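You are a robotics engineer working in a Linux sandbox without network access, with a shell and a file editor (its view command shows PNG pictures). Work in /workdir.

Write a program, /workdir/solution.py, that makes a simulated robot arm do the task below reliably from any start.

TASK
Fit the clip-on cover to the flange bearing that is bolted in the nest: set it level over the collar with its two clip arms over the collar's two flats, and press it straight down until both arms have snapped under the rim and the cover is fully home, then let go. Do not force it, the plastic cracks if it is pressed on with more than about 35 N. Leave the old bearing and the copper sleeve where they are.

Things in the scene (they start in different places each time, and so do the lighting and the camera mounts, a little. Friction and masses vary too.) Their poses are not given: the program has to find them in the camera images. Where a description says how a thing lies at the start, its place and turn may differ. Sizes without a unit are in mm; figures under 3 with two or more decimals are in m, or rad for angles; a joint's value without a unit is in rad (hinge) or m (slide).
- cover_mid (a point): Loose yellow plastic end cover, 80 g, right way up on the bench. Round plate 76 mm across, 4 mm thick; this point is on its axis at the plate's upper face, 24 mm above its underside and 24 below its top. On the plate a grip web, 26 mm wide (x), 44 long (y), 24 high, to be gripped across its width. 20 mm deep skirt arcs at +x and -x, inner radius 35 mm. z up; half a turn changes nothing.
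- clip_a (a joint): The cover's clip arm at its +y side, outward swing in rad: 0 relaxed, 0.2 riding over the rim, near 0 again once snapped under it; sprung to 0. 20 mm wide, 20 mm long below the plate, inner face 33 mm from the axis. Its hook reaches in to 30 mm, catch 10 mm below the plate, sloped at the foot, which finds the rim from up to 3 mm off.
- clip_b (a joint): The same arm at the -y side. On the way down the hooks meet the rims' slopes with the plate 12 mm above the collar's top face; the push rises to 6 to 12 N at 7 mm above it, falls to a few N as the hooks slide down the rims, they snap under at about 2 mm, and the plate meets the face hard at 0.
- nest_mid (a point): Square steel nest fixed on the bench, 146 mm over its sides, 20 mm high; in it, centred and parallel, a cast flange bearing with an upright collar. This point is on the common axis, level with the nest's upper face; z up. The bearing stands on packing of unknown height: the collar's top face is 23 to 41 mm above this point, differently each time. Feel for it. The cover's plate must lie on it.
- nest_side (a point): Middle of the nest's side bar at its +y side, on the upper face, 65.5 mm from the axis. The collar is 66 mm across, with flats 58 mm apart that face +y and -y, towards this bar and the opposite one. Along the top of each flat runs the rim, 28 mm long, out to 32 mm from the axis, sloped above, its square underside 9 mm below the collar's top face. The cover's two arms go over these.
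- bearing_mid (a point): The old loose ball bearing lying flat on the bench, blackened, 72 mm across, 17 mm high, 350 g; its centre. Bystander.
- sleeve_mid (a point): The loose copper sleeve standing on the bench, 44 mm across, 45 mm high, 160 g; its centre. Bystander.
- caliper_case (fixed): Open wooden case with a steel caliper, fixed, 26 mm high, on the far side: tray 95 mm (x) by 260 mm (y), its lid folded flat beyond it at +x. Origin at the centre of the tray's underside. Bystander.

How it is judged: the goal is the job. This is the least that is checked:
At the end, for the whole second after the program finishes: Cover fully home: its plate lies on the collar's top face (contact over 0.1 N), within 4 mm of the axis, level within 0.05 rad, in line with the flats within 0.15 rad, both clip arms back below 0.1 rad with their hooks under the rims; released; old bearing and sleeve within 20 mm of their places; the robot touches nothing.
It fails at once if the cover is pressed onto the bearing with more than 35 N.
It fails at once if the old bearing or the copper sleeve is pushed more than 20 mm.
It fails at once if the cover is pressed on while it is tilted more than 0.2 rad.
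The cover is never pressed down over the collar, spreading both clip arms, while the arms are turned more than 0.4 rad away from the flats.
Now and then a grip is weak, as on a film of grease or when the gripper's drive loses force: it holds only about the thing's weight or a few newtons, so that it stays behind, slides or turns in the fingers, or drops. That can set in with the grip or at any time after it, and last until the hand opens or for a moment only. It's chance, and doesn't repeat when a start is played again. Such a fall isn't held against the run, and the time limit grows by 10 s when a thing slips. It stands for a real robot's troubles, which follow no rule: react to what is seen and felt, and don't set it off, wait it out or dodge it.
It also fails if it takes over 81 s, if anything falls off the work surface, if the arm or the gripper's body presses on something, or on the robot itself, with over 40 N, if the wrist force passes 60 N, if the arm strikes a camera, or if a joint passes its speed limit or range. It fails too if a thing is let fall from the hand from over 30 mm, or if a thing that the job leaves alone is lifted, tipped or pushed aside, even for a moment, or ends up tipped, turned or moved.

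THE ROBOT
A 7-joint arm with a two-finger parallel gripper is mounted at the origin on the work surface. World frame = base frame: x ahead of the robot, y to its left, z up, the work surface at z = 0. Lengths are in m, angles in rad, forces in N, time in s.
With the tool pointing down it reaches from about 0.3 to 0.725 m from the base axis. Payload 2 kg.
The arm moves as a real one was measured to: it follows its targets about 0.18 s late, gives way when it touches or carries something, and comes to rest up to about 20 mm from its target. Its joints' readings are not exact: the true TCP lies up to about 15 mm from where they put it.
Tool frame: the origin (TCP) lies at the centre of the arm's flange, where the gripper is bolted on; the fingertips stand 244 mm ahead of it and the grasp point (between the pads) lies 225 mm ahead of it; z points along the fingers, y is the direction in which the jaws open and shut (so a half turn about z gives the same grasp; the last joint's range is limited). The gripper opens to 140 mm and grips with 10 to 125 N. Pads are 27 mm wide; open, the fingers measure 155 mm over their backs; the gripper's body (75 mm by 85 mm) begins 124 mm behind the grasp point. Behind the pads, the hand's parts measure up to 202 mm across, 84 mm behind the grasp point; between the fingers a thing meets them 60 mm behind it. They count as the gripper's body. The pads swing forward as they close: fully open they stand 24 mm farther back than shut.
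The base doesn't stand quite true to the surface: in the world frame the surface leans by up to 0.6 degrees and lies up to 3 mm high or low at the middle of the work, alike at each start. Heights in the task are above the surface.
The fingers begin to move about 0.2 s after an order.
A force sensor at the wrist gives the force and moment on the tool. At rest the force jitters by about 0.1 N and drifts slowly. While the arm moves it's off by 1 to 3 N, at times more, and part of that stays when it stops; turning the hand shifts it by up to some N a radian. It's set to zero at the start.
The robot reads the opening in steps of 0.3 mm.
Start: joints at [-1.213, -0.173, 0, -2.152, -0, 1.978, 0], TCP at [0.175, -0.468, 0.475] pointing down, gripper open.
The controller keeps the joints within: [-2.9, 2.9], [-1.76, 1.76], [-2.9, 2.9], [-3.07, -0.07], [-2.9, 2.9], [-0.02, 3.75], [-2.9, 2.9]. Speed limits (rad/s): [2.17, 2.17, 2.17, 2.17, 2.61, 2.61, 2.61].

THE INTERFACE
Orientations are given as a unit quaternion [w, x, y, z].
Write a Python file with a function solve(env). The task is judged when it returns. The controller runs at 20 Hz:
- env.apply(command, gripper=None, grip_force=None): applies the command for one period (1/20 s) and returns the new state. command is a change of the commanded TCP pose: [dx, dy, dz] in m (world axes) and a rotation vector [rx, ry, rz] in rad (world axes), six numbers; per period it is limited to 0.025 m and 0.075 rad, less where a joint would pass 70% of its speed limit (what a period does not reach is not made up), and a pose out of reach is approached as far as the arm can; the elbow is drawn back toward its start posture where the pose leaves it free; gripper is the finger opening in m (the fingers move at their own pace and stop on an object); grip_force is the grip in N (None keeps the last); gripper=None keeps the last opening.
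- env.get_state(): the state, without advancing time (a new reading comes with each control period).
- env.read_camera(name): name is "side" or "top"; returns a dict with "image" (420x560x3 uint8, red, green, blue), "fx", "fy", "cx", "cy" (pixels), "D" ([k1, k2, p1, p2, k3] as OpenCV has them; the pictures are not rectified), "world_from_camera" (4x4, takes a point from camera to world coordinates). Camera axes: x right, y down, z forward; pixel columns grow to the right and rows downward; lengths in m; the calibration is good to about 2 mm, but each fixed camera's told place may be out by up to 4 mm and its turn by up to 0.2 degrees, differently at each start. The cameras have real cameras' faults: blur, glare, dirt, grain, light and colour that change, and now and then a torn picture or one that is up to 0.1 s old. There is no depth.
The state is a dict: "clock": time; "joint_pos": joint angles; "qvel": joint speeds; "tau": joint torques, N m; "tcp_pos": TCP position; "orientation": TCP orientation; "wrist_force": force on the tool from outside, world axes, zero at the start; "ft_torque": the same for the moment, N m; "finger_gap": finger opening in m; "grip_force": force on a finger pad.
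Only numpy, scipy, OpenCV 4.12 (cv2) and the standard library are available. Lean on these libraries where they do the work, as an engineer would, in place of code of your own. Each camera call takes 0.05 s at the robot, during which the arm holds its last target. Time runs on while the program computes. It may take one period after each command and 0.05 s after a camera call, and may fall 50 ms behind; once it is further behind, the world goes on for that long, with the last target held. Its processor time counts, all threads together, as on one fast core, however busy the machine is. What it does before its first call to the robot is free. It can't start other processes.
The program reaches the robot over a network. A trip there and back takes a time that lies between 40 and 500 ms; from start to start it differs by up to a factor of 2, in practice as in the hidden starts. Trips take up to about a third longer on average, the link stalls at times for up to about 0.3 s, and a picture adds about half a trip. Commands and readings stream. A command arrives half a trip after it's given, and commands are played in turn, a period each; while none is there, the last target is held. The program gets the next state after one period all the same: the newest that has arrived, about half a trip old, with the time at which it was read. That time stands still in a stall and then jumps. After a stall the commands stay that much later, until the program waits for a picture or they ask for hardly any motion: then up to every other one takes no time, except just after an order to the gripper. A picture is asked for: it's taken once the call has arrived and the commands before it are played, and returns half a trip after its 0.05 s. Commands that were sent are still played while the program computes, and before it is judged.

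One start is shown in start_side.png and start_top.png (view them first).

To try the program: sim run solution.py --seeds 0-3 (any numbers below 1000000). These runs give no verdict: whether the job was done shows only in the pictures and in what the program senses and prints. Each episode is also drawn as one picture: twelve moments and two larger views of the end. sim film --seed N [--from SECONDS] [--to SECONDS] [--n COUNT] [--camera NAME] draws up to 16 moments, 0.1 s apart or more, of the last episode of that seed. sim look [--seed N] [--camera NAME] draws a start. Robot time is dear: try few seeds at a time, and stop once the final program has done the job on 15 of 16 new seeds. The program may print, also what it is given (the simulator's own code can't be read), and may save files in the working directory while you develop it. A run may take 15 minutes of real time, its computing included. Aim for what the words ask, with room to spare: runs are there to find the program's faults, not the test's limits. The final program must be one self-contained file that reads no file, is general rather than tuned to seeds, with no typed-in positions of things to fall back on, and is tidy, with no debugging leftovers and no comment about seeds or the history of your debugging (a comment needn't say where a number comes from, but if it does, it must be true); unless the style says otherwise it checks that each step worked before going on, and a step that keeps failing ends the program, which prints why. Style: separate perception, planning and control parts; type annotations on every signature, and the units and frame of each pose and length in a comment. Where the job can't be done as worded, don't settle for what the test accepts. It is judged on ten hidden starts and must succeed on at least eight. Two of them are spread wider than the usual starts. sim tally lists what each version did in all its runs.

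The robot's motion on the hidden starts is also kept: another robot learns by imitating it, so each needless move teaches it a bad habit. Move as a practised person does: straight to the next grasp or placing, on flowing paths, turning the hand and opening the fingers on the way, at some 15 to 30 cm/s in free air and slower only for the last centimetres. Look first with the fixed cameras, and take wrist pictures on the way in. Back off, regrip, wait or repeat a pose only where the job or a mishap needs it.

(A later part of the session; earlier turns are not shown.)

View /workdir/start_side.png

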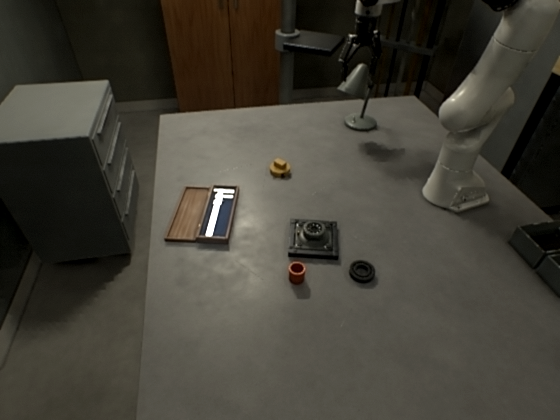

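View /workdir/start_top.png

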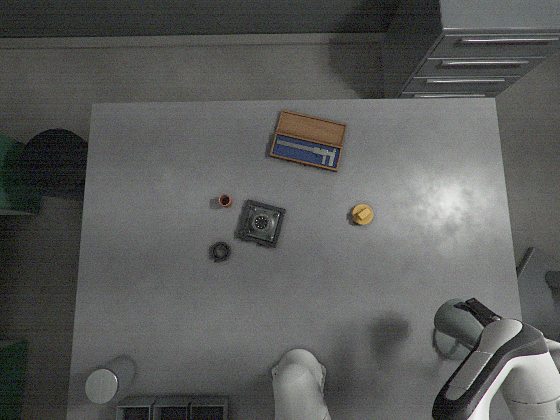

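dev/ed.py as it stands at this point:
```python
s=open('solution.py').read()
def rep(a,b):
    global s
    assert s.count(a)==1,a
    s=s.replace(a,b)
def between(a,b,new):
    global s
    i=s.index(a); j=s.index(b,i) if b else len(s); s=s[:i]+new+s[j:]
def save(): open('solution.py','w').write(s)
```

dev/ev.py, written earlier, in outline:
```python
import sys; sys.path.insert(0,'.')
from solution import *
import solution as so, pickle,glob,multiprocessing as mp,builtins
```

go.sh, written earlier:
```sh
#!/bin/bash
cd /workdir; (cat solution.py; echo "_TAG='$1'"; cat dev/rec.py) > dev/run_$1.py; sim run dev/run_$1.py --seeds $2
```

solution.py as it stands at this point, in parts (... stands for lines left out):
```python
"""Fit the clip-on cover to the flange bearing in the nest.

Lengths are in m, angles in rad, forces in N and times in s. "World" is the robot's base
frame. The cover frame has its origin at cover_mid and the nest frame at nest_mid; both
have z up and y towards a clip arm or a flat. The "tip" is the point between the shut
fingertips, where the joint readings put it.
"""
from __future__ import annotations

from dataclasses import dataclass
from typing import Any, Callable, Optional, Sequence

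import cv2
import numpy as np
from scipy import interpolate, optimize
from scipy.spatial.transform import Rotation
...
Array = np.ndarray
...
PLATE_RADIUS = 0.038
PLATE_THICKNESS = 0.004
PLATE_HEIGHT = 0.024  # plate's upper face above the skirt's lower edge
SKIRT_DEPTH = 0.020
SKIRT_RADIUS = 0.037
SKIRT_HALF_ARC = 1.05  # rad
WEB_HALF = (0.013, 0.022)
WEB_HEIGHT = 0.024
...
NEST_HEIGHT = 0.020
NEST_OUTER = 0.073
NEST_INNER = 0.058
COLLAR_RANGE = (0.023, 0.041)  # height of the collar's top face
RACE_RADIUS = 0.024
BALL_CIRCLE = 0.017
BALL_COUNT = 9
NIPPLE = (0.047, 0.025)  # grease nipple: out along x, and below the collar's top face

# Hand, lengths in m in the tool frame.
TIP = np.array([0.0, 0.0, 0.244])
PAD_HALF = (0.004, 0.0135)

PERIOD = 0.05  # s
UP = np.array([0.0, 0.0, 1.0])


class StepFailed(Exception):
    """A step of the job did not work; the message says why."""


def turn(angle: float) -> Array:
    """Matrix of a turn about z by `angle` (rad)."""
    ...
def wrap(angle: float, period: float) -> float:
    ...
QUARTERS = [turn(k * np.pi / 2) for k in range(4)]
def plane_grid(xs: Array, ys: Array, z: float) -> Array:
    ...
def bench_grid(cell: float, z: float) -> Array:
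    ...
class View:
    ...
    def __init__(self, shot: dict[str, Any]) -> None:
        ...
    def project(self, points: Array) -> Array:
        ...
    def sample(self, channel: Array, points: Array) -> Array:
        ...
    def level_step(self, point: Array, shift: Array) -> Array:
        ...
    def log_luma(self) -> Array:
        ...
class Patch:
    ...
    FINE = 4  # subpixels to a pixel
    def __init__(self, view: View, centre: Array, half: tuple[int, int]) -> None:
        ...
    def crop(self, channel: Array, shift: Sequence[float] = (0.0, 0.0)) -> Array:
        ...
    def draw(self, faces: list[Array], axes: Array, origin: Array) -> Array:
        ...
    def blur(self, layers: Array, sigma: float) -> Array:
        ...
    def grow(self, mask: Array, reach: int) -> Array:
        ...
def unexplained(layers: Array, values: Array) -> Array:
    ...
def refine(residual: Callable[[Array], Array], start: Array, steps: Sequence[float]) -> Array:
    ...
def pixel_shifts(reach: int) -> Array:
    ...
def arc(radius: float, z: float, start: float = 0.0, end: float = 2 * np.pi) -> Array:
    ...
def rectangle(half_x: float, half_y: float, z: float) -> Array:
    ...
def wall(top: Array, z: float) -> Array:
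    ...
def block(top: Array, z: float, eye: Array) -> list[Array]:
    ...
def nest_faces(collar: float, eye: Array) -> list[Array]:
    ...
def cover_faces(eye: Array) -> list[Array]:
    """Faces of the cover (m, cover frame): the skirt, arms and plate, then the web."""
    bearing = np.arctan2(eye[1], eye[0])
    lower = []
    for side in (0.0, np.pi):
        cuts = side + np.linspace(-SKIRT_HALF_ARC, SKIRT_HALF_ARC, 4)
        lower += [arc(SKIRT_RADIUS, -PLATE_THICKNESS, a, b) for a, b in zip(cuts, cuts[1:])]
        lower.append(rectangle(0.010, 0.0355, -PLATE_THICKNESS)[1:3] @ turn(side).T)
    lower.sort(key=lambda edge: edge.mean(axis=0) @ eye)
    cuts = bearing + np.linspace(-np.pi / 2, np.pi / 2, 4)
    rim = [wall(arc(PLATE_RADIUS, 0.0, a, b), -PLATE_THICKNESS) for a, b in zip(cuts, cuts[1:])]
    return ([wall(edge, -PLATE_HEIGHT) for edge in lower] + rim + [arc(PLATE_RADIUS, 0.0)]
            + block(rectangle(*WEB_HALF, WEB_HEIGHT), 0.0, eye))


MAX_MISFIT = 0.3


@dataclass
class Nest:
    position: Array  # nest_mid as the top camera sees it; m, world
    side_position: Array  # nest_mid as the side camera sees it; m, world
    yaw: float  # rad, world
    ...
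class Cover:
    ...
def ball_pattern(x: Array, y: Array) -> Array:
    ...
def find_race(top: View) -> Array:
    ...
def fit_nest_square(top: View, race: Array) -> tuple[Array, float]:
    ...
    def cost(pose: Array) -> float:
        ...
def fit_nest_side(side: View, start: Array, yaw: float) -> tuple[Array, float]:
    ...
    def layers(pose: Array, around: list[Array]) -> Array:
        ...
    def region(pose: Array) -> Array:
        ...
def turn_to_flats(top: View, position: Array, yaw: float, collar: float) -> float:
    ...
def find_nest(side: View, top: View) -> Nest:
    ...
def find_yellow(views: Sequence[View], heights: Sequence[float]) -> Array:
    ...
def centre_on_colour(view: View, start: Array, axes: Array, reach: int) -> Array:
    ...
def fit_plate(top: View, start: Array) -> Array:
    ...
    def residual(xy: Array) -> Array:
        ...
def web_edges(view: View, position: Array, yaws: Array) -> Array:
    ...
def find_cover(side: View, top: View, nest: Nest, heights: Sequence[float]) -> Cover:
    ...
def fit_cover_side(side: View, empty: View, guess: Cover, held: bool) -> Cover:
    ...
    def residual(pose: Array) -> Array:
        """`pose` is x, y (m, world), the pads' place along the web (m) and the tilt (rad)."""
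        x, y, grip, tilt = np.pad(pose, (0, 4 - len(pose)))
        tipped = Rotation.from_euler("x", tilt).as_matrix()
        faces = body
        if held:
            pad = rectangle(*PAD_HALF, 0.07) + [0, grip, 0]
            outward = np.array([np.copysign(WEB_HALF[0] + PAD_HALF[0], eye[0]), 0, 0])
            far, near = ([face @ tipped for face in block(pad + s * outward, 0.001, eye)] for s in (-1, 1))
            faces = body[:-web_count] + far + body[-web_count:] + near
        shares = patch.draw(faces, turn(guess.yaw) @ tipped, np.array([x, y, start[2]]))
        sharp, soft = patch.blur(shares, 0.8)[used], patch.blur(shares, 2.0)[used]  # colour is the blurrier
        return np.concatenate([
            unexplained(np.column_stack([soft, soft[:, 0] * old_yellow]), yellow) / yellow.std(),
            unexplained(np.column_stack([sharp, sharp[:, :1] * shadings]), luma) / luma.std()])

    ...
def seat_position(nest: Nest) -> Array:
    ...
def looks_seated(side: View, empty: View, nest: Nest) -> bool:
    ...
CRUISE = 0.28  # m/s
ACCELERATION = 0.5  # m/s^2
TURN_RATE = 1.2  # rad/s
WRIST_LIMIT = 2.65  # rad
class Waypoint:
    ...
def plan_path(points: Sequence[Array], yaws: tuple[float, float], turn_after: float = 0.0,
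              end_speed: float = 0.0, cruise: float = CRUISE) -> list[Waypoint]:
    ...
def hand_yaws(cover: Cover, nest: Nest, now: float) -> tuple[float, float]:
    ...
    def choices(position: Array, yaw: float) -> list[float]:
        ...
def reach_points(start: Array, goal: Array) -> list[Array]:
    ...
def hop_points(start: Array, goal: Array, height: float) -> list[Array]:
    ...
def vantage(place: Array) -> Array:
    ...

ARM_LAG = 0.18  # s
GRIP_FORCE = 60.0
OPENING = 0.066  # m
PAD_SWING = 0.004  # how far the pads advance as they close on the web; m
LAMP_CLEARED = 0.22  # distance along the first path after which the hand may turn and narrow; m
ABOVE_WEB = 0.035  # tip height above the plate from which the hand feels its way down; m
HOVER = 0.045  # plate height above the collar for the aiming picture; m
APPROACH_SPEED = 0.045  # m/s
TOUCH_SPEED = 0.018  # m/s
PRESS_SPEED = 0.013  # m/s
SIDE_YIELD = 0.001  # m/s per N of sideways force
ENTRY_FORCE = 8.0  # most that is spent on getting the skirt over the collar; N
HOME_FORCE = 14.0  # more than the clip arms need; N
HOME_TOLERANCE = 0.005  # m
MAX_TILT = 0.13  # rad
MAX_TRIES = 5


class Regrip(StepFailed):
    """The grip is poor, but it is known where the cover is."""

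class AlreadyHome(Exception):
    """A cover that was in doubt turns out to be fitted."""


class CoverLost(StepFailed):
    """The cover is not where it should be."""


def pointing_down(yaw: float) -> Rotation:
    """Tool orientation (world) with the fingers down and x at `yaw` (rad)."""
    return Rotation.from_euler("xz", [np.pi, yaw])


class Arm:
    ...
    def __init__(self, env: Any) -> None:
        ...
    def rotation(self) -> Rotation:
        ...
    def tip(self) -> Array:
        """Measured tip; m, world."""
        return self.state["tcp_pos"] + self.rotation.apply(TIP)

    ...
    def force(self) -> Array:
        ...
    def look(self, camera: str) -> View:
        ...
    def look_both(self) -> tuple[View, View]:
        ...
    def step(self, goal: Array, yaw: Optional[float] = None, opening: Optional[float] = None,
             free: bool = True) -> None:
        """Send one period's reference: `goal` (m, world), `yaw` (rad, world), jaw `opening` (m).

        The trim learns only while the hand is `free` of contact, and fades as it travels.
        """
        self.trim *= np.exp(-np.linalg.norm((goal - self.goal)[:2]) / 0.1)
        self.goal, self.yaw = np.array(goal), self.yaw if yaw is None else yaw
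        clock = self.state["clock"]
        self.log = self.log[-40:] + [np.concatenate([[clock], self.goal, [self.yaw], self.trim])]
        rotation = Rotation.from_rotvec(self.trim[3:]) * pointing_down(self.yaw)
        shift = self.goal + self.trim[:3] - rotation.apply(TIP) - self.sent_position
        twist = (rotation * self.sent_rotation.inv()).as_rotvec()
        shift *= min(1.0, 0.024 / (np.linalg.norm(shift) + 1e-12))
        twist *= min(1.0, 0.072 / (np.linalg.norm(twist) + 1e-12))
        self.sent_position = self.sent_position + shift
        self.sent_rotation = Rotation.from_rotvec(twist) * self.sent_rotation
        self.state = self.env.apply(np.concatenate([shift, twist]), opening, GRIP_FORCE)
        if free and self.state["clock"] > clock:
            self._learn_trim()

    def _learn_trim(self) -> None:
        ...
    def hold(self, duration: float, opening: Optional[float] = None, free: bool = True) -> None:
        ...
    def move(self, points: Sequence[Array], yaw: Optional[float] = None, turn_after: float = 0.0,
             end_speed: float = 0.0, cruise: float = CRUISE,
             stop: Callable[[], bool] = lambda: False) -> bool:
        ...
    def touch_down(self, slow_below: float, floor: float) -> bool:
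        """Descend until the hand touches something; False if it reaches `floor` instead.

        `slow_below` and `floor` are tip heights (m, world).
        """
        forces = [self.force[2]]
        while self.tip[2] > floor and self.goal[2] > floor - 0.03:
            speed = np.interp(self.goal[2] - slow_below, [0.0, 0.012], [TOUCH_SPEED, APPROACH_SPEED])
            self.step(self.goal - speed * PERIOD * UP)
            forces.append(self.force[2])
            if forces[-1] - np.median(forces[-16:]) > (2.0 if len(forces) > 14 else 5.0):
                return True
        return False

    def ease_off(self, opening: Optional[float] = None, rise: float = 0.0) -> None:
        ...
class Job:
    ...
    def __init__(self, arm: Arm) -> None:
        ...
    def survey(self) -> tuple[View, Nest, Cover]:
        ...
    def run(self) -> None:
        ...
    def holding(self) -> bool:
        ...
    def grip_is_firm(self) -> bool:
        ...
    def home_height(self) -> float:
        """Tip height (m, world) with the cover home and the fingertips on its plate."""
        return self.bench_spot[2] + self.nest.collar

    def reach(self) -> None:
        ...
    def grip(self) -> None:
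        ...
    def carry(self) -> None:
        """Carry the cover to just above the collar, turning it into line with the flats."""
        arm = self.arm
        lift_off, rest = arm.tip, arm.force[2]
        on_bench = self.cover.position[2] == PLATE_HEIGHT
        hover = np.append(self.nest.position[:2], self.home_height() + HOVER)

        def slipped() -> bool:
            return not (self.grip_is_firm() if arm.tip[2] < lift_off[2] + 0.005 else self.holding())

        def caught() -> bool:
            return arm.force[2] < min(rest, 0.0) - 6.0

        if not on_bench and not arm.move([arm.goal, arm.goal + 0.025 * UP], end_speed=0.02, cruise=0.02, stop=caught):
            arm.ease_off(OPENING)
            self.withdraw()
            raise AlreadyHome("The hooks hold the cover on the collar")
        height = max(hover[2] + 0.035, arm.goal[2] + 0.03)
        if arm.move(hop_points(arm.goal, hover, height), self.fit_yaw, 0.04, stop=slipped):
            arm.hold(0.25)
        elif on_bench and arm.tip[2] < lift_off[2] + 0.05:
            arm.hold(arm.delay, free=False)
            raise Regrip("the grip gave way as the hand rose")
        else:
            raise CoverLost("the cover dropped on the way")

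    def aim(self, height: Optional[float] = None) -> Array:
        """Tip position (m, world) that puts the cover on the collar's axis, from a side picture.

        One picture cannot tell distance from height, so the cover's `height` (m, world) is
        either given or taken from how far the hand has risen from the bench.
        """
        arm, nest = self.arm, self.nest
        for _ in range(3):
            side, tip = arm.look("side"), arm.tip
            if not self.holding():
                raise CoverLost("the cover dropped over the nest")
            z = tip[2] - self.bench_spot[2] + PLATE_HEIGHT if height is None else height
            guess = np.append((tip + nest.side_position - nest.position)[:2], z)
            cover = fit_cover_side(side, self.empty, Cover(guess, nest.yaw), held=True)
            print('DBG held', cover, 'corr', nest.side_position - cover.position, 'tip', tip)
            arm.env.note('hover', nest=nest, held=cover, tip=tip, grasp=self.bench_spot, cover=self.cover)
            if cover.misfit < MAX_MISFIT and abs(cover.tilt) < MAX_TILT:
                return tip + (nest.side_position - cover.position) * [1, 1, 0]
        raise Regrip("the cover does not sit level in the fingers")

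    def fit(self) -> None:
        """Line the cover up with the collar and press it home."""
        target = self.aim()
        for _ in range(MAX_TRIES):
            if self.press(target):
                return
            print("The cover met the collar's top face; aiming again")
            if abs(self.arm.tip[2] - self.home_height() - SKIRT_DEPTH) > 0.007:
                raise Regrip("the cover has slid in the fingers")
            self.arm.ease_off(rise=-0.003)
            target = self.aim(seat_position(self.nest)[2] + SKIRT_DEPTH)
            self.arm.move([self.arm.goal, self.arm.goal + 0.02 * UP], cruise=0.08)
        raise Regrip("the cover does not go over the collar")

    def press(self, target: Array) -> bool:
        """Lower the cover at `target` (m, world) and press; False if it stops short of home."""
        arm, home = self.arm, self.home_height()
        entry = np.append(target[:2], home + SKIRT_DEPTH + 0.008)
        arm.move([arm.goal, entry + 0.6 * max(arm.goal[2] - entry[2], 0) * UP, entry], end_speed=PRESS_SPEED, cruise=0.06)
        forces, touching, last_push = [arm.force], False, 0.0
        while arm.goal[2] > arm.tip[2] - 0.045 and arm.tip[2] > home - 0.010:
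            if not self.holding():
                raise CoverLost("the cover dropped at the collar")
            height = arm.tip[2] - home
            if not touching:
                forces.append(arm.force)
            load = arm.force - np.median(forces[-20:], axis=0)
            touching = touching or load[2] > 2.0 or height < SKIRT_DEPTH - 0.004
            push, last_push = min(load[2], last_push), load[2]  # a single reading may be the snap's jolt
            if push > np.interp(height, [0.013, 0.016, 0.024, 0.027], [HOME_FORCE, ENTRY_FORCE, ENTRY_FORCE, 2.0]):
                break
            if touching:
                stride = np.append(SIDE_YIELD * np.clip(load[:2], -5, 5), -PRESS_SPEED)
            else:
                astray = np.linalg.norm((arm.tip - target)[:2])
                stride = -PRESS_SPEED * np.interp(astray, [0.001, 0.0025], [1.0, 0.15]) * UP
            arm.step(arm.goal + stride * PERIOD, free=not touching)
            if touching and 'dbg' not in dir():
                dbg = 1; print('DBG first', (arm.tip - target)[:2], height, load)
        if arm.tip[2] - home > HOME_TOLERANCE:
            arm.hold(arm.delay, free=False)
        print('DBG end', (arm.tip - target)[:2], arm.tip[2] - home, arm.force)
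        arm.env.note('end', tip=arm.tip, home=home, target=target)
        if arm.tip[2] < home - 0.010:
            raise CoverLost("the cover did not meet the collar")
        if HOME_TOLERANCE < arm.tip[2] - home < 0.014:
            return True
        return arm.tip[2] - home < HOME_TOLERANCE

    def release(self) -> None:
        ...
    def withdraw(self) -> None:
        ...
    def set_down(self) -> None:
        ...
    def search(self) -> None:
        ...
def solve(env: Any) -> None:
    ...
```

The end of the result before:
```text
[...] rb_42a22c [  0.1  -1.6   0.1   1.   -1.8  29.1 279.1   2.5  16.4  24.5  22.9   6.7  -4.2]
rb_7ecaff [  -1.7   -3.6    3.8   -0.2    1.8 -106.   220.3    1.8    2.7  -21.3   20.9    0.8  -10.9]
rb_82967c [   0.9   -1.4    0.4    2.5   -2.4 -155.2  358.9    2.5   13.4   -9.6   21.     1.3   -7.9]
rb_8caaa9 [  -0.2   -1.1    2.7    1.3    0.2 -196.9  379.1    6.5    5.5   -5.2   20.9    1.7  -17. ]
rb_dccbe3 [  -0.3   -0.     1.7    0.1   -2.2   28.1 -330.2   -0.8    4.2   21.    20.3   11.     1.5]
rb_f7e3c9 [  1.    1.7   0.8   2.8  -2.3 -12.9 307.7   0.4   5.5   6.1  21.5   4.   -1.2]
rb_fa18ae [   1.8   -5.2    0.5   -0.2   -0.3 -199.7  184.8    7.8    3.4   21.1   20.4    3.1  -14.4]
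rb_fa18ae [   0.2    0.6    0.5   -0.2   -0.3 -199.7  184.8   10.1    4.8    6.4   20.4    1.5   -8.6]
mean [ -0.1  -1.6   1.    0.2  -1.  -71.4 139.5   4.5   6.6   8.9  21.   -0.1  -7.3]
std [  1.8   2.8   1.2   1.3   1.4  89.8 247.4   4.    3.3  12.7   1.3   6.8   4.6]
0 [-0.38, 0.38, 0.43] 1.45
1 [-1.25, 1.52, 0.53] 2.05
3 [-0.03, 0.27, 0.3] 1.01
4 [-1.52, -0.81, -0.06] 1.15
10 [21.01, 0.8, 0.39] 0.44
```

```bash
cd /workdir; cat > dev/fkerr.py <<'E'
import sys; sys.path.insert(0,'.')
from solution import *
import pickle,glob
np.set_printoptions(precision=2,suppress=True,linewidth=200)
X=[];Y=[];Z=[];G=[]
for f in sorted(glob.glob('data/r[a-z]_*.pkl')):
    L,I,N=pickle.load(open(f,'rb')); ends=[n for n in N if n[0]=='end']; H=[n for n in N if n[0]=='hover']
    if not H: continue
    d=H[0][3]; Z.append(d['grasp'])
    if not ends or abs(ends[-1][3]['tip'][2]-ends[-1][3]['home'])>.006: continue
    gi=[i for i,l in enumerate(L) if l[2]['grip_force']>30 and L[i-1][2]['grip_force']<=30 and L[i-6][2]['finger_gap']>.04]
    if len(gi)!=1: continue
    ax=lambda s:Rotation.from_quat(s['orientation'],scalar_first=True).apply([1,0,0])[:2]
    wp,wf=ax(L[gi[0]][2]),ax(L[ends[-1][2]-1][2]); A=np.outer(wf,wp)
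    X.append(A-np.eye(2)); Y.append(((ends[-1][3]['tip']-d['nest']['position'])[:2]-A@(d['grasp']-d['cover']['position'])[:2])*1e3); G.append((wp,(d['grasp']-d['cover']['position'])[:2]*1e3,wf))
X=np.vstack(X);Y=np.concatenate(Y); e=np.linalg.lstsq(X,Y,rcond=None)[0]; print('hand error',e,'rms before',np.sqrt((Y**2).mean()),'after',(Y-X@e).std(),(Y-X@e).reshape(-1,2).T,sep='\n')
print('grip',np.array([(g+e)@w*np.sign(wf[1]) for w,g,wf in G]))
Z=np.array(Z)*1e3; A=np.c_[np.ones(len(Z)),Z[:,0]-500,Z[:,1]]; c=np.linalg.lstsq(A,Z[:,2],rcond=None)[0]; print(c*[1,1e3,1e3],(Z[:,2]-A@c))
E
python3 dev/fkerr.py
cat > dev/viz.py <<'E'
import sys; sys.path.insert(0,'.')
from solution import *
import solution as so,pickle
last=[]; un=so.unexplained
def u(A,y):
    r=un(A,y); last.append((y,r)); del last[:-2]; return r
so.unexplained=u; gr=Patch.grow; M=[]
def g(s,m,r): o=gr(s,m,r); M[:]=[o,s]; return o
Patch.grow=g; rows=[]
for f in sys.argv[1:]:
    L,I,N=pickle.load(open(f,'rb')); n=[n for n in N if n[0]=='hover'][0]; d=n[3]; v=View(I[n[1]][1])
    c=fit_cover_side(v,View(I[0][1]),Cover(d['held']['position'],d['held']['yaw']),True); m,p=M; o=[cv2.getRectSubPix(v.image,(49,49),tuple(p.middle))[...,::-1].clip(0,255)]
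    for y,r in last:
        for a in (y,y-r):
            im=np.zeros(49*49); im[m]=(a-y.min())/np.ptp(y)*255; o.append(np.dstack([im.reshape(49,49)]*3))
    rows.append(cv2.resize(np.hstack(o).clip(0,255).astype(np.uint8),None,fx=6,fy=6,interpolation=cv2.INTER_CUBIC))
cv2.imwrite('/tmp/f.png',np.vstack(rows))
E
python3 dev/viz.py data/rb_{3c3d2d,fa18ae,0fcd5f,7ecaff,42a22c}.pkl
```

View /tmp/f.png

```text
hand error
[-2.13 10.35]
rms before
8.140994443555314
after
5.202508738035775
[[ -5.88  -8.87  -6.51  -2.15  -1.32 -10.05  -2.39  -2.24  -0.4   -0.33   6.54   5.96  -4.55]
 [ -0.11  -4.83  -8.77  -1.94   5.75   4.04  -4.7   -7.09  -7.77  -5.73   7.97  -6.89 -10.1 ]]
grip [ 3.76 13.92 12.92  5.54 -7.    6.99 14.22 10.47 11.66  0.16  4.71 15.2  11.86]
[20.87 10.76  2.54] [-0.14 -0.49 -0.28 -0.43  0.52 -0.19 -0.19  0.02  0.03  0.4   0.02  0.14  0.26  0.34  0.09 -0.09]
```

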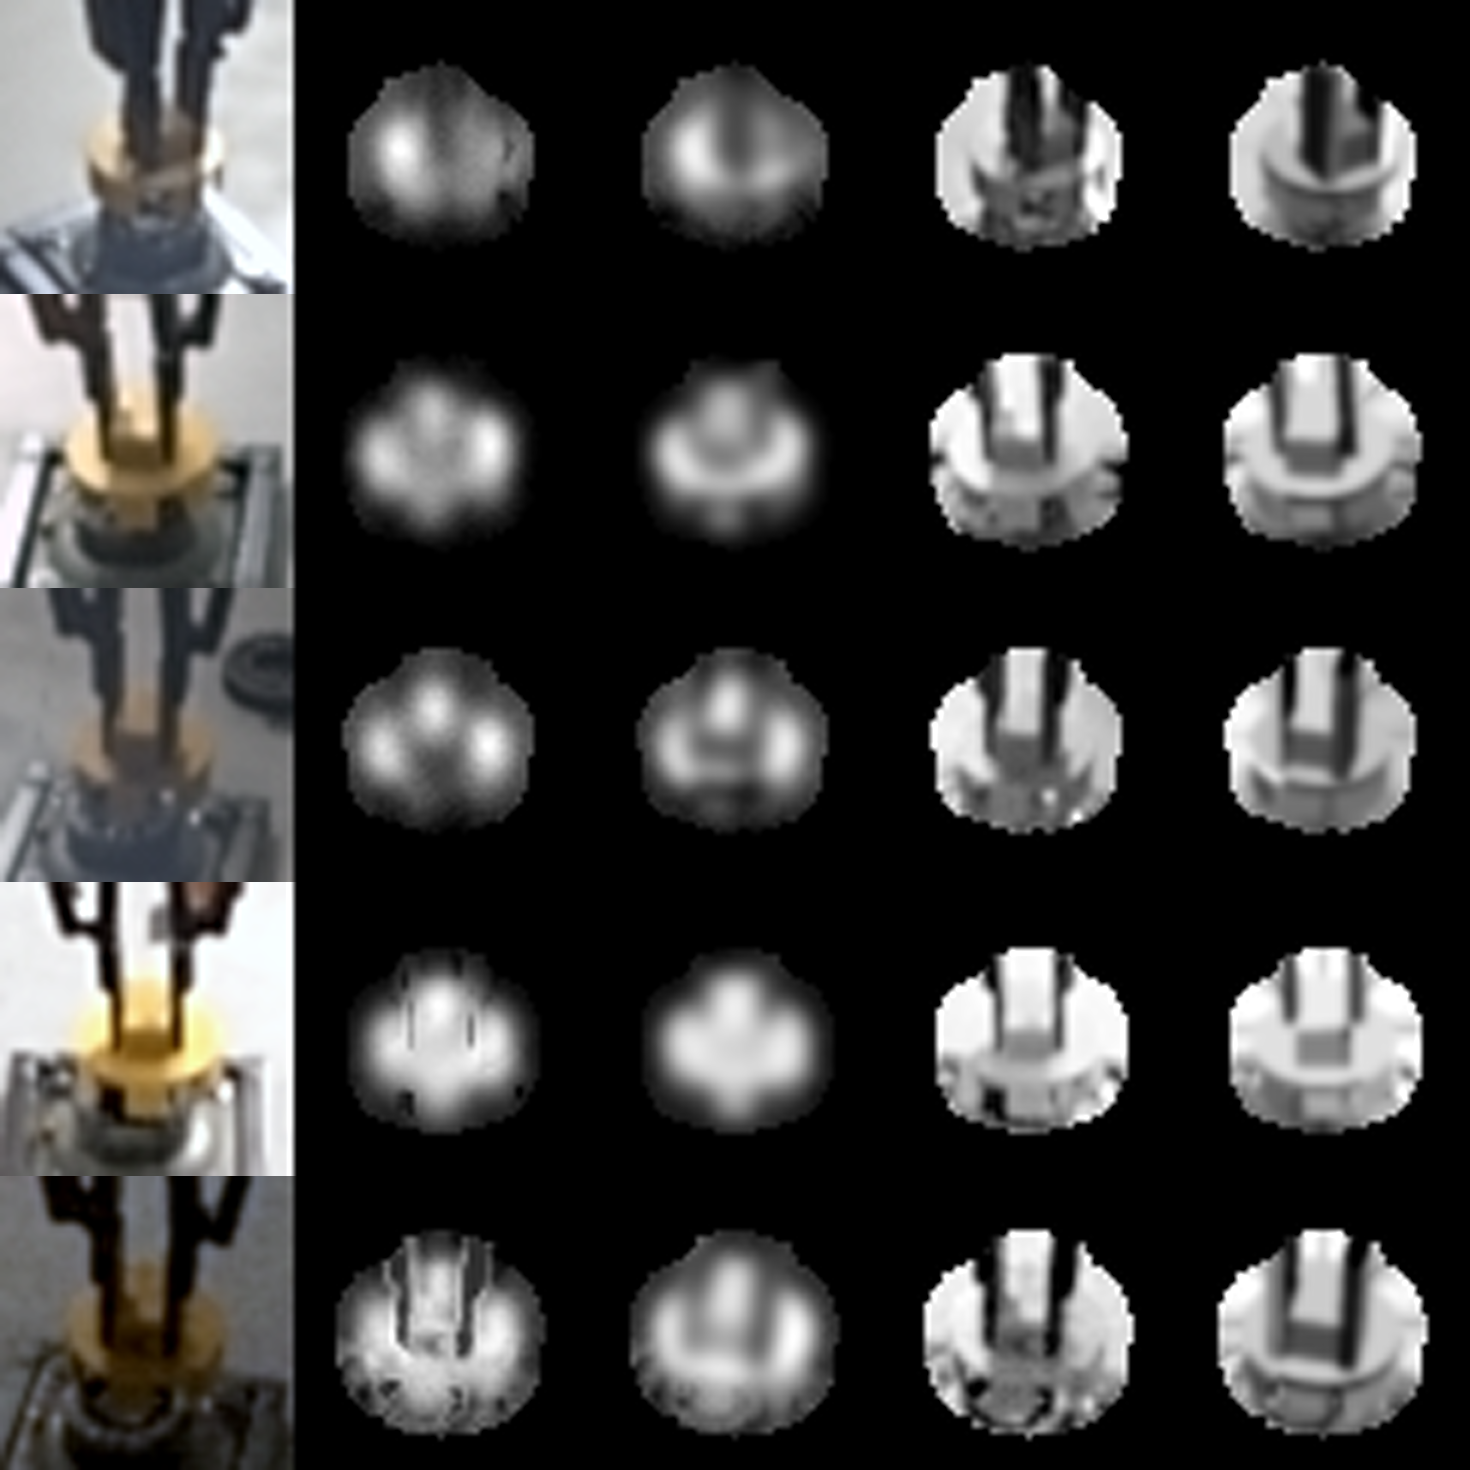

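```bash
cd /workdir; cat >> dev/fkerr.py <<'E'
X=[];Y=[]
for f in sorted(glob.glob('data/r[a-z]_*.pkl')):
    L,I,N=pickle.load(open(f,'rb')); ends=[n for n in N if n[0]=='end']; H=[n for n in N if n[0]=='hover']
    if not H or not ends or abs(ends[-1][3]['tip'][2]-ends[-1][3]['home'])>.006: continue
    d=H[0][3]; gi=[i for i,l in enumerate(L) if l[2]['grip_force']>30 and L[i-1][2]['grip_force']<=30 and L[i-6][2]['finger_gap']>.04]
    if len(gi)!=1: continue
    ax=lambda s:Rotation.from_quat(s['orientation'],scalar_first=True).apply([1,0,0])[:2]
    wp,wf=ax(L[gi[0]][2]),ax(L[ends[-1][2]-1][2]); A=np.outer(wf,wp)
    def B(p,w): return np.c_[turn(np.arctan2(p[1],p[0]))[:2,:2],np.eye(2),w,[-w[1],w[0]]]
    X.append(A@B(d['grasp'],wp)-B(d['nest']['position'],wf)); Y.append(((ends[-1][3]['tip']-d['nest']['position'])[:2]-A@(d['grasp']-d['cover']['position'])[:2])*1e3)
X=np.vstack(X);Y=np.concatenate(Y)
for cols in ([0,1],[2,3],[0,1,2,3],[0,1,5],[2,3,5]):
    e=np.linalg.lstsq(X[:,cols],Y,rcond=None)[0]; print(cols,e,np.sqrt(((Y-X[:,cols]@e)**2).mean()))
E
python3 dev/fkerr.py | tail -5
python3 - <<'E'
import sys; sys.path.insert(0,'dev')
from ed import *
rep("PERIOD = 0.05","PAR = dict(ps=1, t0=.008, t1=.008, wl=1., wy=1., grow=4, sy=2., sl=.8, g=None, sec=8)\nPERIOD = 0.05")
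rep("+ rim + [arc(PLATE_RADIUS, 0.0)]\n","+ rim + plate\n")
rep("    return ([wall(edge, -PLATE_HEIGHT)","""    cuts = np.pi / 2 + (np.arange(PAR['ps'] + 1) - 0.5) * 2 * np.pi / PAR['ps']
    plate = [np.vstack([np.zeros(3), arc(PLATE_RADIUS, 0.0, a, b)]) for a, b in zip(cuts, cuts[1:])]
    return ([wall(edge, -PLATE_HEIGHT)""")
between("            pad = rectangle(*PAD_HALF","            faces = body[:-web","""            far, near = ([face @ tipped for face in pad_faces(s, grip if PAR['g'] is None else PAR['g'], eye)] for s in np.sign(eye[0]) * np.array([-1, 1]))
""")
rep("MAX_MISFIT = 0.3\n","""def pad_faces(side: float, along: float, eye: Array) -> list[Array]:
    \"\"\"Faces (m, cover frame) of the finger at the web's +x or -x `side`, `along` (m) its length.\"\"\"
    half = PAR['t1'] / 2
    faces = block(rectangle(half, PAD_HALF[1], 0.07) + [side * (WEB_HALF[0] + half), along, 0], 0.0, eye)
    for face in faces:
        face[:, 0] -= side * (PAR['t1'] - PAR['t0']) * ((face[:, 2] == 0) & (np.abs(face[:, 0]) > WEB_HALF[0] + half))
    return faces


MAX_MISFIT = 0.3
""")
rep("< 0.5, 4)\n    luma","< 0.5, PAR['grow'])\n    luma")
rep("patch.blur(shares, 0.8)[used], patch.blur(shares, 2.0)[used]","patch.blur(shares, PAR['sl'])[used], patch.blur(shares, PAR['sy'])[used]")
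rep("luma) / luma.std()])","luma) / luma.std() * PAR['wl']])")
save()
E
cat > dev/ev2.py <<'E'
from ev import *
def prep(f):
    L,I,N=pickle.load(open(f,'rb')); ends=[n for n in N if n[0]=='end']
    if not ends or abs(ends[-1][3]['tip'][2]-ends[-1][3]['home'])>.006: return []
    e=ends[-1][3]; empty=View(I[0][1]); nest=find_nest(empty,View(I[1][1])); H=[n for n in N if n[0]=='hover']
    return [(f[5:-4],View(I[n[1]][1]),empty,nest,n[3],e) for n in H if np.allclose(n[3]['grasp'],H[-1][3]['grasp'])]
D=sum(map(prep,sorted(glob.glob('data/r[a-z]_*.pkl'))),[])
def ev(a):
    i,par=a; so.PAR.update(par); f,v,empty,nest,d,e=D[i]
    z=d['tip'][2]-d['grasp'][2]+PLATE_HEIGHT+(d['grasp']-nest.position)[:2]@[.0108,.0025]; g=np.append((d['tip']+nest.side_position-nest.position)[:2],z)
    c=fit_cover_side(v,empty,Cover(g,nest.yaw),True); tg=d['tip']+nest.side_position-c.position
    return np.r_[(tg-e['tip'])[:2]*1e3,c.tilt*100,c.misfit*100,c.grip*1e3]
base=dict(so.PAR)
with mp.Pool(4) as pool:
    for v in eval(sys.argv[1]):
        r=np.array(pool.map(ev,[(i,{**base,**v}) for i in range(len(D))])); print(v,'mean',r.mean(0),'std',r.std(0),'\n   y',r[:,1],flush=True)
E
OPENBLAS_NUM_THREADS=1 python3 dev/ev2.py "[{},dict(t0=.005,t1=.016),dict(t0=.006,t1=.02),dict(ps=4),dict(ps=6),dict(ps=8),dict(ps=6,t0=.005,t1=.016),dict(ps=6,t0=.005,t1=.016,wl=2),dict(ps=6,t0=.005,t1=.016,wl=.5),dict(ps=6,t0=.005,t1=.016,sy=2.6),dict(ps=6,t0=.005,t1=.016,sy=2.6,grow=6),dict(ps=6,t0=.005,t1=.016,sl=.6)]"
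```

```text
[0, 1] [-3.54 10.  ] 4.275513106218262
[2, 3] [-2.13 10.35] 5.9001327691605425
[0, 1, 2, 3] [-12.66  13.48  10.71  -3.27] 3.026022800783169
[0, 1, 5] [-4.28  9.89  2.1 ] 4.053640932556952
[2, 3, 5] [-2.82 10.15  1.56] 5.816794475662635
{} mean [ 0.4 -0.3  2.5  6.6  7.8] std [ 1.4  2.5  4.9  3.2 13.4] 
   y [ 3.5  2.6  1.2  4.9  0.9 -2.7 -2.8 -4.  -2.1 -2.2 -2.6 -3.5 -1.8  0.6  0.1  0.7 -0.2  1.4]
{'t0': 0.005, 't1': 0.016} mean [ 0.2 -0.9  3.7  5.8  3.3] std [ 1.3  2.2  4.8  3.2 10.7] 
   y [ 0.3  0.5  1.2  0.1  1.  -1.8 -4.5 -6.6  0.8 -0.8 -1.4 -4.2 -0.7  0.4 -1.4 -0.  -0.9  2. ]
{'t0': 0.006, 't1': 0.02} mean [ 0.  -0.3  2.7  6.6  4.2] std [ 1.1  2.3  4.9  3.5 14.6] 
   y [ 1.3  0.6  1.3  4.4  2.4 -3.9 -2.7 -4.  -0.4 -0.6 -1.2 -2.9  0.4  0.9 -1.1 -1.4 -2.2  3.5]
{'ps': 4} mean [ 0.1 -0.9  5.   5.2  4.3] std [ 1.5  2.5  5.9  3.4 13.1] 
   y [ 1.1  0.2  0.3 -0.6  5.  -3.4 -0.9 -7.6 -2.2 -1.3 -1.5 -3.6 -0.3 -1.6  0.4  1.  -2.6  1.3]
{'ps': 6} mean [-0.1 -1.   1.5  5.1  3.4] std [ 1.2  2.5  5.7  3.4 11. ] 
   y [ 2.1  4.9 -0.7 -0.6 -1.2 -3.4 -2.2 -6.2 -1.7 -1.7 -1.9 -4.6 -0.1 -1.6 -0.5  1.2 -1.9  2. ]
{'ps': 8} mean [-0.2 -1.2  3.2  4.8  2.4] std [ 1.2  2.5  6.3  3.6 10.9] 
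   y [ 2.2  3.9  2.3 -3.1 -1.3 -3.2 -2.3 -7.7 -0.3 -2.  -1.8 -3.6 -0.8 -1.1 -1.3 -0.5 -1.5  0.5]
{'ps': 6, 't0': 0.005, 't1': 0.016} mean [-0.1 -1.4  1.9  4.5  0.9] std [1.2 2.2 6.  3.5 9.2] 
   y [ 1.1 -0.9  1.  -1.2 -0.8 -3.4 -4.5 -6.9  0.6 -1.2 -2.9 -4.1 -1.9 -1.   0.5  1.7 -0.3 -0.8]
{'ps': 6, 't0': 0.005, 't1': 0.016, 'wl': 2} mean [-0.3 -1.4  0.7  4.6  0.8] std [1.3 2.7 8.  3.5 8.8] 
   y [ 1.2 -2.4  2.9 -2.  -3.1 -3.6 -5.6 -4.3  2.1 -1.7 -2.7 -5.5 -1.   0.1 -2.4  3.5 -2.2  1.8]
{'ps': 6, 't0': 0.005, 't1': 0.016, 'wl': 0.5} mean [-0.1 -1.4  3.2  4.2  0.3] std [ 0.9  2.1  5.2  3.4 10.1] 
   y [ 0.2 -0.2  0.4 -2.1 -1.3 -2.5 -3.8 -5.4 -0.6 -1.6 -2.7 -5.  -2.9 -0.8  1.6  2.8 -1.5  0.9]
{'ps': 6, 't0': 0.005, 't1': 0.016, 'sy': 2.6} mean [ 0.1 -1.   1.9  4.5  1.8] std [1.4 2.1 6.6 4.  9.4] 
   y [ 1.4  1.2  1.  -0.4 -0.9 -0.9 -4.5 -4.4 -2.7 -1.7 -2.2 -4.5 -1.6 -0.5  0.1  3.2 -1.3 -0.2]
{'ps': 6, 't0': 0.005, 't1': 0.016, 'sy': 2.6, 'grow': 6} mean [-0.2 -1.2  2.   3.9 -1.9] std [1.2 2.4 8.3 3.4 9.3] 
   y [ 1.8 -0.3  2.  -2.8 -1.1 -4.6 -3.2 -4.5 -0.5 -1.5 -2.1 -5.3 -2.1 -0.9 -0.7  4.5 -0.4 -0.3]
{'ps': 6, 't0': 0.005, 't1': 0.016, 'sl': 0.6} mean [-0.2 -0.7  1.5  4.5  1.3] std [1.1 2.2 6.  3.5 8.8] 
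   y [ 0.9  0.1  2.1 -0.6 -2.4 -3.1 -3.9 -5.1  3.4 -1.3 -1.9 -2.6 -0.7 -0.8  0.4  2.6 -0.5  0.6]
```

```bash
cd /workdir; python3 - <<'E'
import sys; sys.path.insert(0,'dev')
from ed import *
rep('''def pointing_down''','''def reading_error(tip: Array) -> Array:
    """How far (m, world) the fingertips lie from where the joint readings put them, near `tip` (m, world)."""
    return turn(np.arctan2(tip[1], tip[0])) @ READING_ERROR


def pointing_down''')
rep('''return self.state["tcp_pos"] + self.rotation.apply(TIP)''','''reading = self.state["tcp_pos"] + self.rotation.apply(TIP)
        return reading + reading_error(reading)''')
rep("shift = self.goal + self.trim[:3] - rotation","shift = self.goal - reading_error(self.goal) + self.trim[:3] - rotation")
rep("PAD_HALF = (0.004, 0.0135)\n",'''PAD_HALF = (0.004, 0.0135)

# Calibration of the cell, measured in practice runs; it was alike in all of them.
READING_ERROR = np.array([-0.0035, 0.010, 0.0])  # of the tip: outward, anticlockwise, up; m
BENCH_SLOPE = np.array([0.0108, 0.0025])  # rise of the bench along world x and y, as the tip feels it
''')
rep("fingertips, where the joint readings put it.","fingertips.")
rep("return self.bench_spot[2] + self.nest.collar","return self.bench_spot[2] + BENCH_SLOPE @ (self.nest.position - self.bench_spot)[:2] + self.nest.collar")
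rep("z = tip[2] - self.bench_spot[2] + PLATE_HEIGHT if","z = seat_position(nest)[2] + tip[2] - self.home_height() if")
rep('''        hover = np.append(self.nest.position[:2], self.home_height() + HOVER)
''','''        hover = np.append(self.nest.position[:2], self.home_height() + HOVER)
        hover[:2] *= 1 + HOVER_OUTWARD / np.linalg.norm(hover[:2])
''')
rep("HOVER = 0.045  # plate height above the collar for the aiming picture; m\n","HOVER = 0.050  # plate height above the collar for the aiming picture; m\nHOVER_OUTWARD = 0.005  # so that the sticky elbow need not reverse on the way down; m\n")
rep("hover[2] + 0.035, arm.goal","hover[2] + 0.03, arm.goal")
rep("            arm.hold(0.25)\n","            arm.hold(0.35)\n")
rep("home + SKIRT_DEPTH + 0.008)","home + SKIRT_DEPTH + 0.013)")
rep("[1.0, 0.15]","[1.0, 0.35]")
rep("            if forces[-1] - np.median(forces[-16:]) > (2.0 if len(forces) > 14 else 5.0):",
    "            settled = len(forces) > 14 and self.tip[2] < slow_below + 0.005  # the sensor is noisy at speed\n            if forces[-1] - np.median(forces[-30:]) > (2.0 if settled else 5.0):")
rep("self.arm.goal + 0.02 * UP]","self.arm.goal + 0.03 * UP]")
rep("ps=1, t0=.008, t1=.008, wl=1., wy=1., grow=4, sy=2.","ps=6, t0=.005, t1=.016, wl=.7, wy=1., grow=4, sy=2.3")
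rep("MAX_TILT = 0.13","MAX_TILT = 0.17")
save()
E
dev/go.sh c 14-21 | grep -v -e drawn -e printed | cut -c1-230
```

```text
seed 14: ran (19.87 s, 0.23 s of it while the program computed)
  peaks (forces smoothed over 0.04 s; joint_speed as a share of its limit): {'wrist_N': 18.25, 'joint_speed': 0.62}
    DBG touch [ 0.0021 -0.0013 -0.0059] [ 0.0002  0.0021  0.      0.006  -0.0055 -0.0152]
    DBG grasp [ 0.006   0.0032 -0.0013] 0.023436000000000002 [0.2914 0.1033 0.4949]
    DBG held Cover(position=array([0.5363, 0.0117, 0.1089]), yaw=0.4325029190702491, tilt=0.009023982406655374, misfit=0.017804367792125103, grip=np.float64(0.0066103831500235865)) corr [-0.0044  0.0057 -0.0889] tip [0.5279 0.0146
    DBG first [-0.      0.0001] 0.01575877599606125 [-0.0851 -0.3328 -0.0656]
    DBG end [ 0.0022 -0.0002] -0.0013401837015335066 [-3.0245  0.0606 14.1398]
    DBG seated [0.0019 0.0007 0.    ] 0.04419604463633179
    The cover is home.
    rec a476b9
seed 15: ran (19.53 s, 0.21 s of it while the program computed)
  peaks (forces smoothed over 0.04 s; joint_speed as a share of its limit): {'wrist_N': 18.7, 'joint_speed': 0.65}
    DBG touch [-0.      0.0002 -0.008 ] [ 0.0032  0.0009  0.     -0.0007 -0.0173 -0.0121]
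    DBG grasp [ 0.0061  0.0017 -0.0033] 0.023436000000000002 [ 0.2398 -0.804   1.1063]
    DBG held Cover(position=array([0.5044, 0.0216, 0.1055]), yaw=-0.5461581215869455, tilt=0.0055069111979793445, misfit=0.052585778312108325, grip=np.float64(-0.0005523264551834558)) corr [ 0.0011  0.0021 -0.0855] tip [0.5044 0.0
    DBG first [-0.0001  0.0001] 0.01599649968036048 [-0.0005  0.1716 -0.0029]
    DBG end [0.0022 0.0031] -0.0014296372804152926 [-3.7178 -0.1537 14.1755]
    DBG seated [0.0026 0.0019 0.    ] 0.006653408939754
    The cover is home.
    rec 48a65f
seed 16: ran (29.07 s, 0.22 s of it while the program computed)
  peaks (forces smoothed over 0.04 s; joint_speed as a share of its limit): {'wrist_N': 17.56, 'joint_speed': 0.35}
    DBG touch [-0.0004 -0.0001 -0.0068] [ 0.0048  0.0006  0.     -0.0031 -0.0204 -0.0126]
    DBG grasp [ 0.0085  0.0001 -0.0027] 0.023436000000000002 [-0.2666 -0.3457  0.4793]
    Gripping again: the grip gave way as the hand rose
    DBG touch [-0.0101 -0.0012 -0.0066] [-0.0012  0.003   0.      0.0154  0.0025  0.0119]
    DBG grasp [-0.0065  0.0003 -0.0026] 0.023436000000000002 [-0.1797 -0.1757  0.1916]
    Gripping again: the grip gave way as the hand rose
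    DBG touch [-0.01   -0.0007 -0.0065] [ 0.0018  0.0046  0.      0.02   -0.0063  0.012 ]
    DBG grasp [-0.0034  0.0022 -0.0026] 0.023436000000000002 [ 0.1244 -0.0396  0.2911]
    DBG held Cover(position=array([0.6453, 0.0876, 0.1082]), yaw=-0.17434233783677774, tilt=0.10152168930914836, misfit=0.03199374231837196, grip=np.float64(-0.01945337009030004)) corr [ 0.0019 -0.0014 -0.0882] tip [0.6387 0.0794 
    DBG first [-0.0012  0.0006] 0.015839029344006994 [ 0.5928 -0.0492  0.0846]
    DBG end [0.     0.0013] -0.0023552997271965304 [-4.3789 -0.5967 13.9553]
    DBG seated [0.0018 0.0025 0.    ] 0.011167762053125509
    The cover is home.
    rec cddd4d
seed 17: ran (17.46 s, 0.23 s of it while the program computed)
  peaks (forces smoothed over 0.04 s; joint_speed as a share of its limit): {'wrist_N': 19.02, 'joint_speed': 0.61}
    DBG touch [ 0.0004 -0.     -0.0084] [ 0.0011 -0.0027  0.     -0.0151 -0.0041 -0.0119]
    DBG grasp [ 0.0044 -0.003  -0.004 ] 0.023436000000000002 [-0.2114 -0.3418  0.3301]
    DBG held Cover(position=array([0.4899, 0.0467, 0.1001]), yaw=-0.15474028010238047, tilt=0.06237937116388461, misfit=0.024895955716298417, grip=np.float64(-0.010150334335216935)) corr [ 0.0049 -0.0024 -0.0801] tip [0.4852 0.047
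    DBG first [-0.0001  0.0001] 0.015465625826392326 [ 0.2752 -0.0096  0.3718]
    DBG end [0.0008 0.003 ] -0.0006328036023956207 [-4.5469  0.83   14.1702]
    DBG seated [0.0007 0.0005 0.    ] 0.013028976119871792
    The cover is home.
    rec be14d6
seed 18: ran (43.4 s, 1.68 s of it while the program computed)
  peaks (forces smoothed over 0.04 s; joint_speed as a share of its limit): {'wrist_N': 8.52, 'joint_speed': 0.6}
    DBG touch [ 0.0006 -0.0006 -0.0068] [ 0.0026 -0.0006  0.     -0.0061 -0.0151 -0.0139]
    DBG grasp [ 0.0059 -0.0002 -0.0027] 0.023436000000000002 [-0.4521 -0.472   1.1149]
    Gripping again: the grip gave way as the hand rose
    DBG touch [-0.0072 -0.0012 -0.0065] [-0.003   0.001   0.      0.0062  0.0117  0.0121]
    DBG grasp [-0.0046  0.0001 -0.0024] 0.023436000000000002 [0.7769 0.8471 1.8347]
    DBG held Cover(position=array([0.4585, 0.1049, 0.1067]), yaw=-0.5020288739774814, tilt=0.19510047037039097, misfit=0.18011143456801335, grip=np.float64(-0.010276350174817789)) corr [-0.0051 -0.0012 -0.0867] tip [0.4535 0.1004 
    DBG held Cover(position=array([0.459 , 0.1085, 0.1067]), yaw=-0.5020288739774814, tilt=0.3050211183154524, misfit=0.1382846481597953, grip=np.float64(0.028871012924488685)) corr [-0.0056 -0.0047 -0.0867] tip [0.4535 0.1004 0.1
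    DBG held Cover(position=array([0.4578, 0.1049, 0.1067]), yaw=-0.5020288739774814, tilt=0.20313968489993114, misfit=0.13934517727199733, grip=np.float64(0.029165375343906265)) corr [-0.0043 -0.0012 -0.0867] tip [0.4535 0.1004 0
    Gripping again: the cover does not sit level in the fingers
    DBG touch [-0.0001 -0.0004 -0.0064] [ 0.0049  0.0003  0.     -0.0086 -0.0132 -0.0122]
    DBG grasp [ 0.0039  0.0012 -0.0022] 0.023436000000000002 [ 0.5993 -0.1204  1.5185]
    DBG held Cover(position=array([0.4586, 0.1035, 0.1066]), yaw=-0.5020288739774814, tilt=0.274176810353454, misfit=0.1734134293913304, grip=np.float64(-0.007983136351716474)) corr [-0.0052  0.0003 -0.0866] tip [0.4544 0.1005 0.1
    DBG held Cover(position=array([0.4587, 0.1034, 0.1066]), yaw=-0.5020288739774814, tilt=0.207452735679614, misfit=0.18196076242135822, grip=np.float64(-0.006906076572527587)) corr [-0.0053  0.0003 -0.0866] tip [0.4545 0.1004 0.
    DBG held Cover(position=array([0.459 , 0.1044, 0.1066]), yaw=-0.5020288739774814, tilt=0.24243788515042686, misfit=0.18122932641938946, grip=np.float64(-0.00834048257233416)) corr [-0.0055 -0.0006 -0.0866] tip [0.4545 0.1004 0
    Gripping again: the cover does not sit level in the fingers
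    DBG touch [-0.0003 -0.0001 -0.0063] [ 0.0047  0.0004  0.     -0.0084 -0.0126 -0.0127]
    DBG grasp [ 0.0036  0.0014 -0.0022] 0.023436000000000002 [-0.0907 -0.3533  0.4198]
    DBG held Cover(position=array([0.4597, 0.1057, 0.1066]), yaw=-0.5020288739774814, tilt=0.2700585198664155, misfit=0.17727081369309153, grip=np.float64(-0.011490587769175636)) corr [-0.0062 -0.002  -0.0866] tip [0.4543 0.101  0
    DBG held Cover(position=array([0.4602, 0.1095, 0.1066]), yaw=-0.5020288739774814, tilt=0.343974583170596, misfit=0.15070347197628292, grip=np.float64(0.027657913058149804)) corr [-0.0067 -0.0058 -0.0866] tip [0.4544 0.1009 0.1
    DBG held Cover(position=array([0.4592, 0.1049, 0.1066]), yaw=-0.5020288739774814, tilt=0.2671024241283057, misfit=0.1856000515415902, grip=np.float64(-0.00912146836952321)) corr [-0.0057 -0.0011 -0.0866] tip [0.4544 0.1009 0.1
    Gripping again: the cover does not sit level in the fingers
    DBG touch [-0.0003 -0.0001 -0.0063] [ 0.0047  0.0004  0.     -0.0083 -0.0125 -0.0128]
    DBG grasp [ 0.0036  0.0014 -0.0022] 0.023436000000000002 [0.1077 0.5859 0.858 ]
    DBG held Cover(position=array([0.4596, 0.1049, 0.1066]), yaw=-0.5020288739774814, tilt=0.2632501719895647, misfit=0.1891883349006553, grip=np.float64(-0.011164539495123527)) corr [-0.0061 -0.0012 -0.0866] tip [0.4543 0.101  0.
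    DBG held Cover(position=array([0.4589, 0.1043, 0.1066]), yaw=-0.5020288739774814, tilt=0.2521972688347446, misfit=0.18068538262806733, grip=np.float64(-0.008874693047625334)) corr [-0.0054 -0.0006 -0.0866] tip [0.4544 0.1009 0
    DBG held Cover(position=array([0.459 , 0.1043, 0.1066]), yaw=-0.5020288739774814, tilt=0.2900443758633748, misfit=0.1810463237112983, grip=np.float64(-0.009016020770454707)) corr [-0.0055 -0.0006 -0.0866] tip [0.4544 0.1009 0.
    Gripping again: the cover does not sit level in the fingers
    Stopped: the cover is not fitted after 5 tries
    rec 07c56b
seed 19: ran (18.01 s, 0.2 s of it while the program computed)
  peaks (forces smoothed over 0.04 s; joint_speed as a share of its limit): {'wrist_N': 18.41, 'joint_speed': 0.42}
    DBG touch [ 0.0003  0.0005 -0.0093] [-0.0015 -0.0054  0.     -0.0189  0.0021  0.0248]
    DBG grasp [ 0.0031 -0.0039 -0.0053] 0.023436000000000002 [-0.3102 -1.2702  0.4365]
    DBG held Cover(position=array([ 0.551 , -0.0223,  0.106 ]), yaw=-0.5262549862069303, tilt=0.048315921285116414, misfit=0.049690380529917796, grip=np.float64(0.00119523776660484)) corr [-0.001  -0.0006 -0.086 ] tip [ 0.5458 -0.
    DBG first [0.0001 0.0009] 0.01585114811765828 [-0.2023  0.591   0.3845]
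    DBG end [0.0009 0.002 ] -0.00036859178134743265 [-5.2767  1.2694 14.3477]
    DBG seated [-0.0001  0.      0.    ] 0.0056599412986736855
    The cover is home.
    rec 6b080d
seed 20: ran (21.77 s, 0.33 s of it while the program computed)
  peaks (forces smoothed over 0.04 s; joint_speed as a share of its limit): {'wrist_N': 17.79, 'joint_speed': 0.62}
    DBG touch [ 0.0004  0.0004 -0.0094] [-0.0014 -0.0047  0.     -0.0165  0.0015  0.0244]
    DBG grasp [ 0.0037 -0.0026 -0.0047] 0.023436000000000002 [-0.4953 -0.8928  0.9704]
    DBG held Cover(position=array([0.5589, 0.0525, 0.0948]), yaw=0.019538846206189307, tilt=-0.011958184291337094, misfit=0.0433006159556098, grip=np.float64(-0.015575724840844038)) corr [ 0.0015 -0.0117 -0.0748] tip [0.5509 0.040
    DBG first [ 0.0005 -0.0001] 0.025091327871864813 [-0.9767 -0.1935  3.4414]
    DBG end [ 0.0027 -0.0004] 0.024865146350240716 [-2.1915  0.3858  9.4116]
    The cover met the collar's top face; aiming again
    DBG held Cover(position=array([0.563 , 0.0344, 0.0699]), yaw=0.019538846206189307, tilt=-0.031073646551491283, misfit=0.06268021869128354, grip=np.float64(-0.012511812477135474)) corr [-0.0026  0.0064 -0.0499] tip [0.5554 0.02
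    DBG first [0.0005 0.0033] 0.01576310543956848 [-0.5236  0.2367  0.5917]
    DBG end [-0.0001  0.0014] 0.004134099794415716 [-4.2738  0.1645 14.0712]
    DBG seated [0.0007 0.0007 0.    ] 0.020618653106303154
    The cover is home.
    rec 576cd5
seed 21: ran (18.57 s, 0.34 s of it while the program computed)
  peaks (forces smoothed over 0.04 s; joint_speed as a share of its limit): {'wrist_N': 18.71, 'joint_speed': 0.59}
    DBG touch [-0.0002 -0.0004 -0.008 ] [ 0.0005 -0.0027  0.     -0.0155 -0.002  -0.0155]
    DBG grasp [ 0.0019 -0.0046 -0.0037] 0.023436000000000002 [ 0.3724 -0.2118  0.675 ]
    DBG held Cover(position=array([ 0.5563, -0.0473,  0.104 ]), yaw=-0.49850107666260995, tilt=0.04381622128890564, misfit=0.025164141083487905, grip=np.float64(-0.008321307339223375)) corr [-0.0072  0.001  -0.084 ] tip [ 0.5529 -
    DBG first [-0.0022  0.0003] 0.01567549349407346 [-0.0037 -0.1686 -0.1   ]
    DBG end [0.0015 0.0006] -0.0030785685658637763 [-3.4745  0.5519 14.1544]
    DBG seated [0.0011 0.003  0.    ] 0.012657121246543678
    The cover is home.
    rec 79e61f
8 run
```

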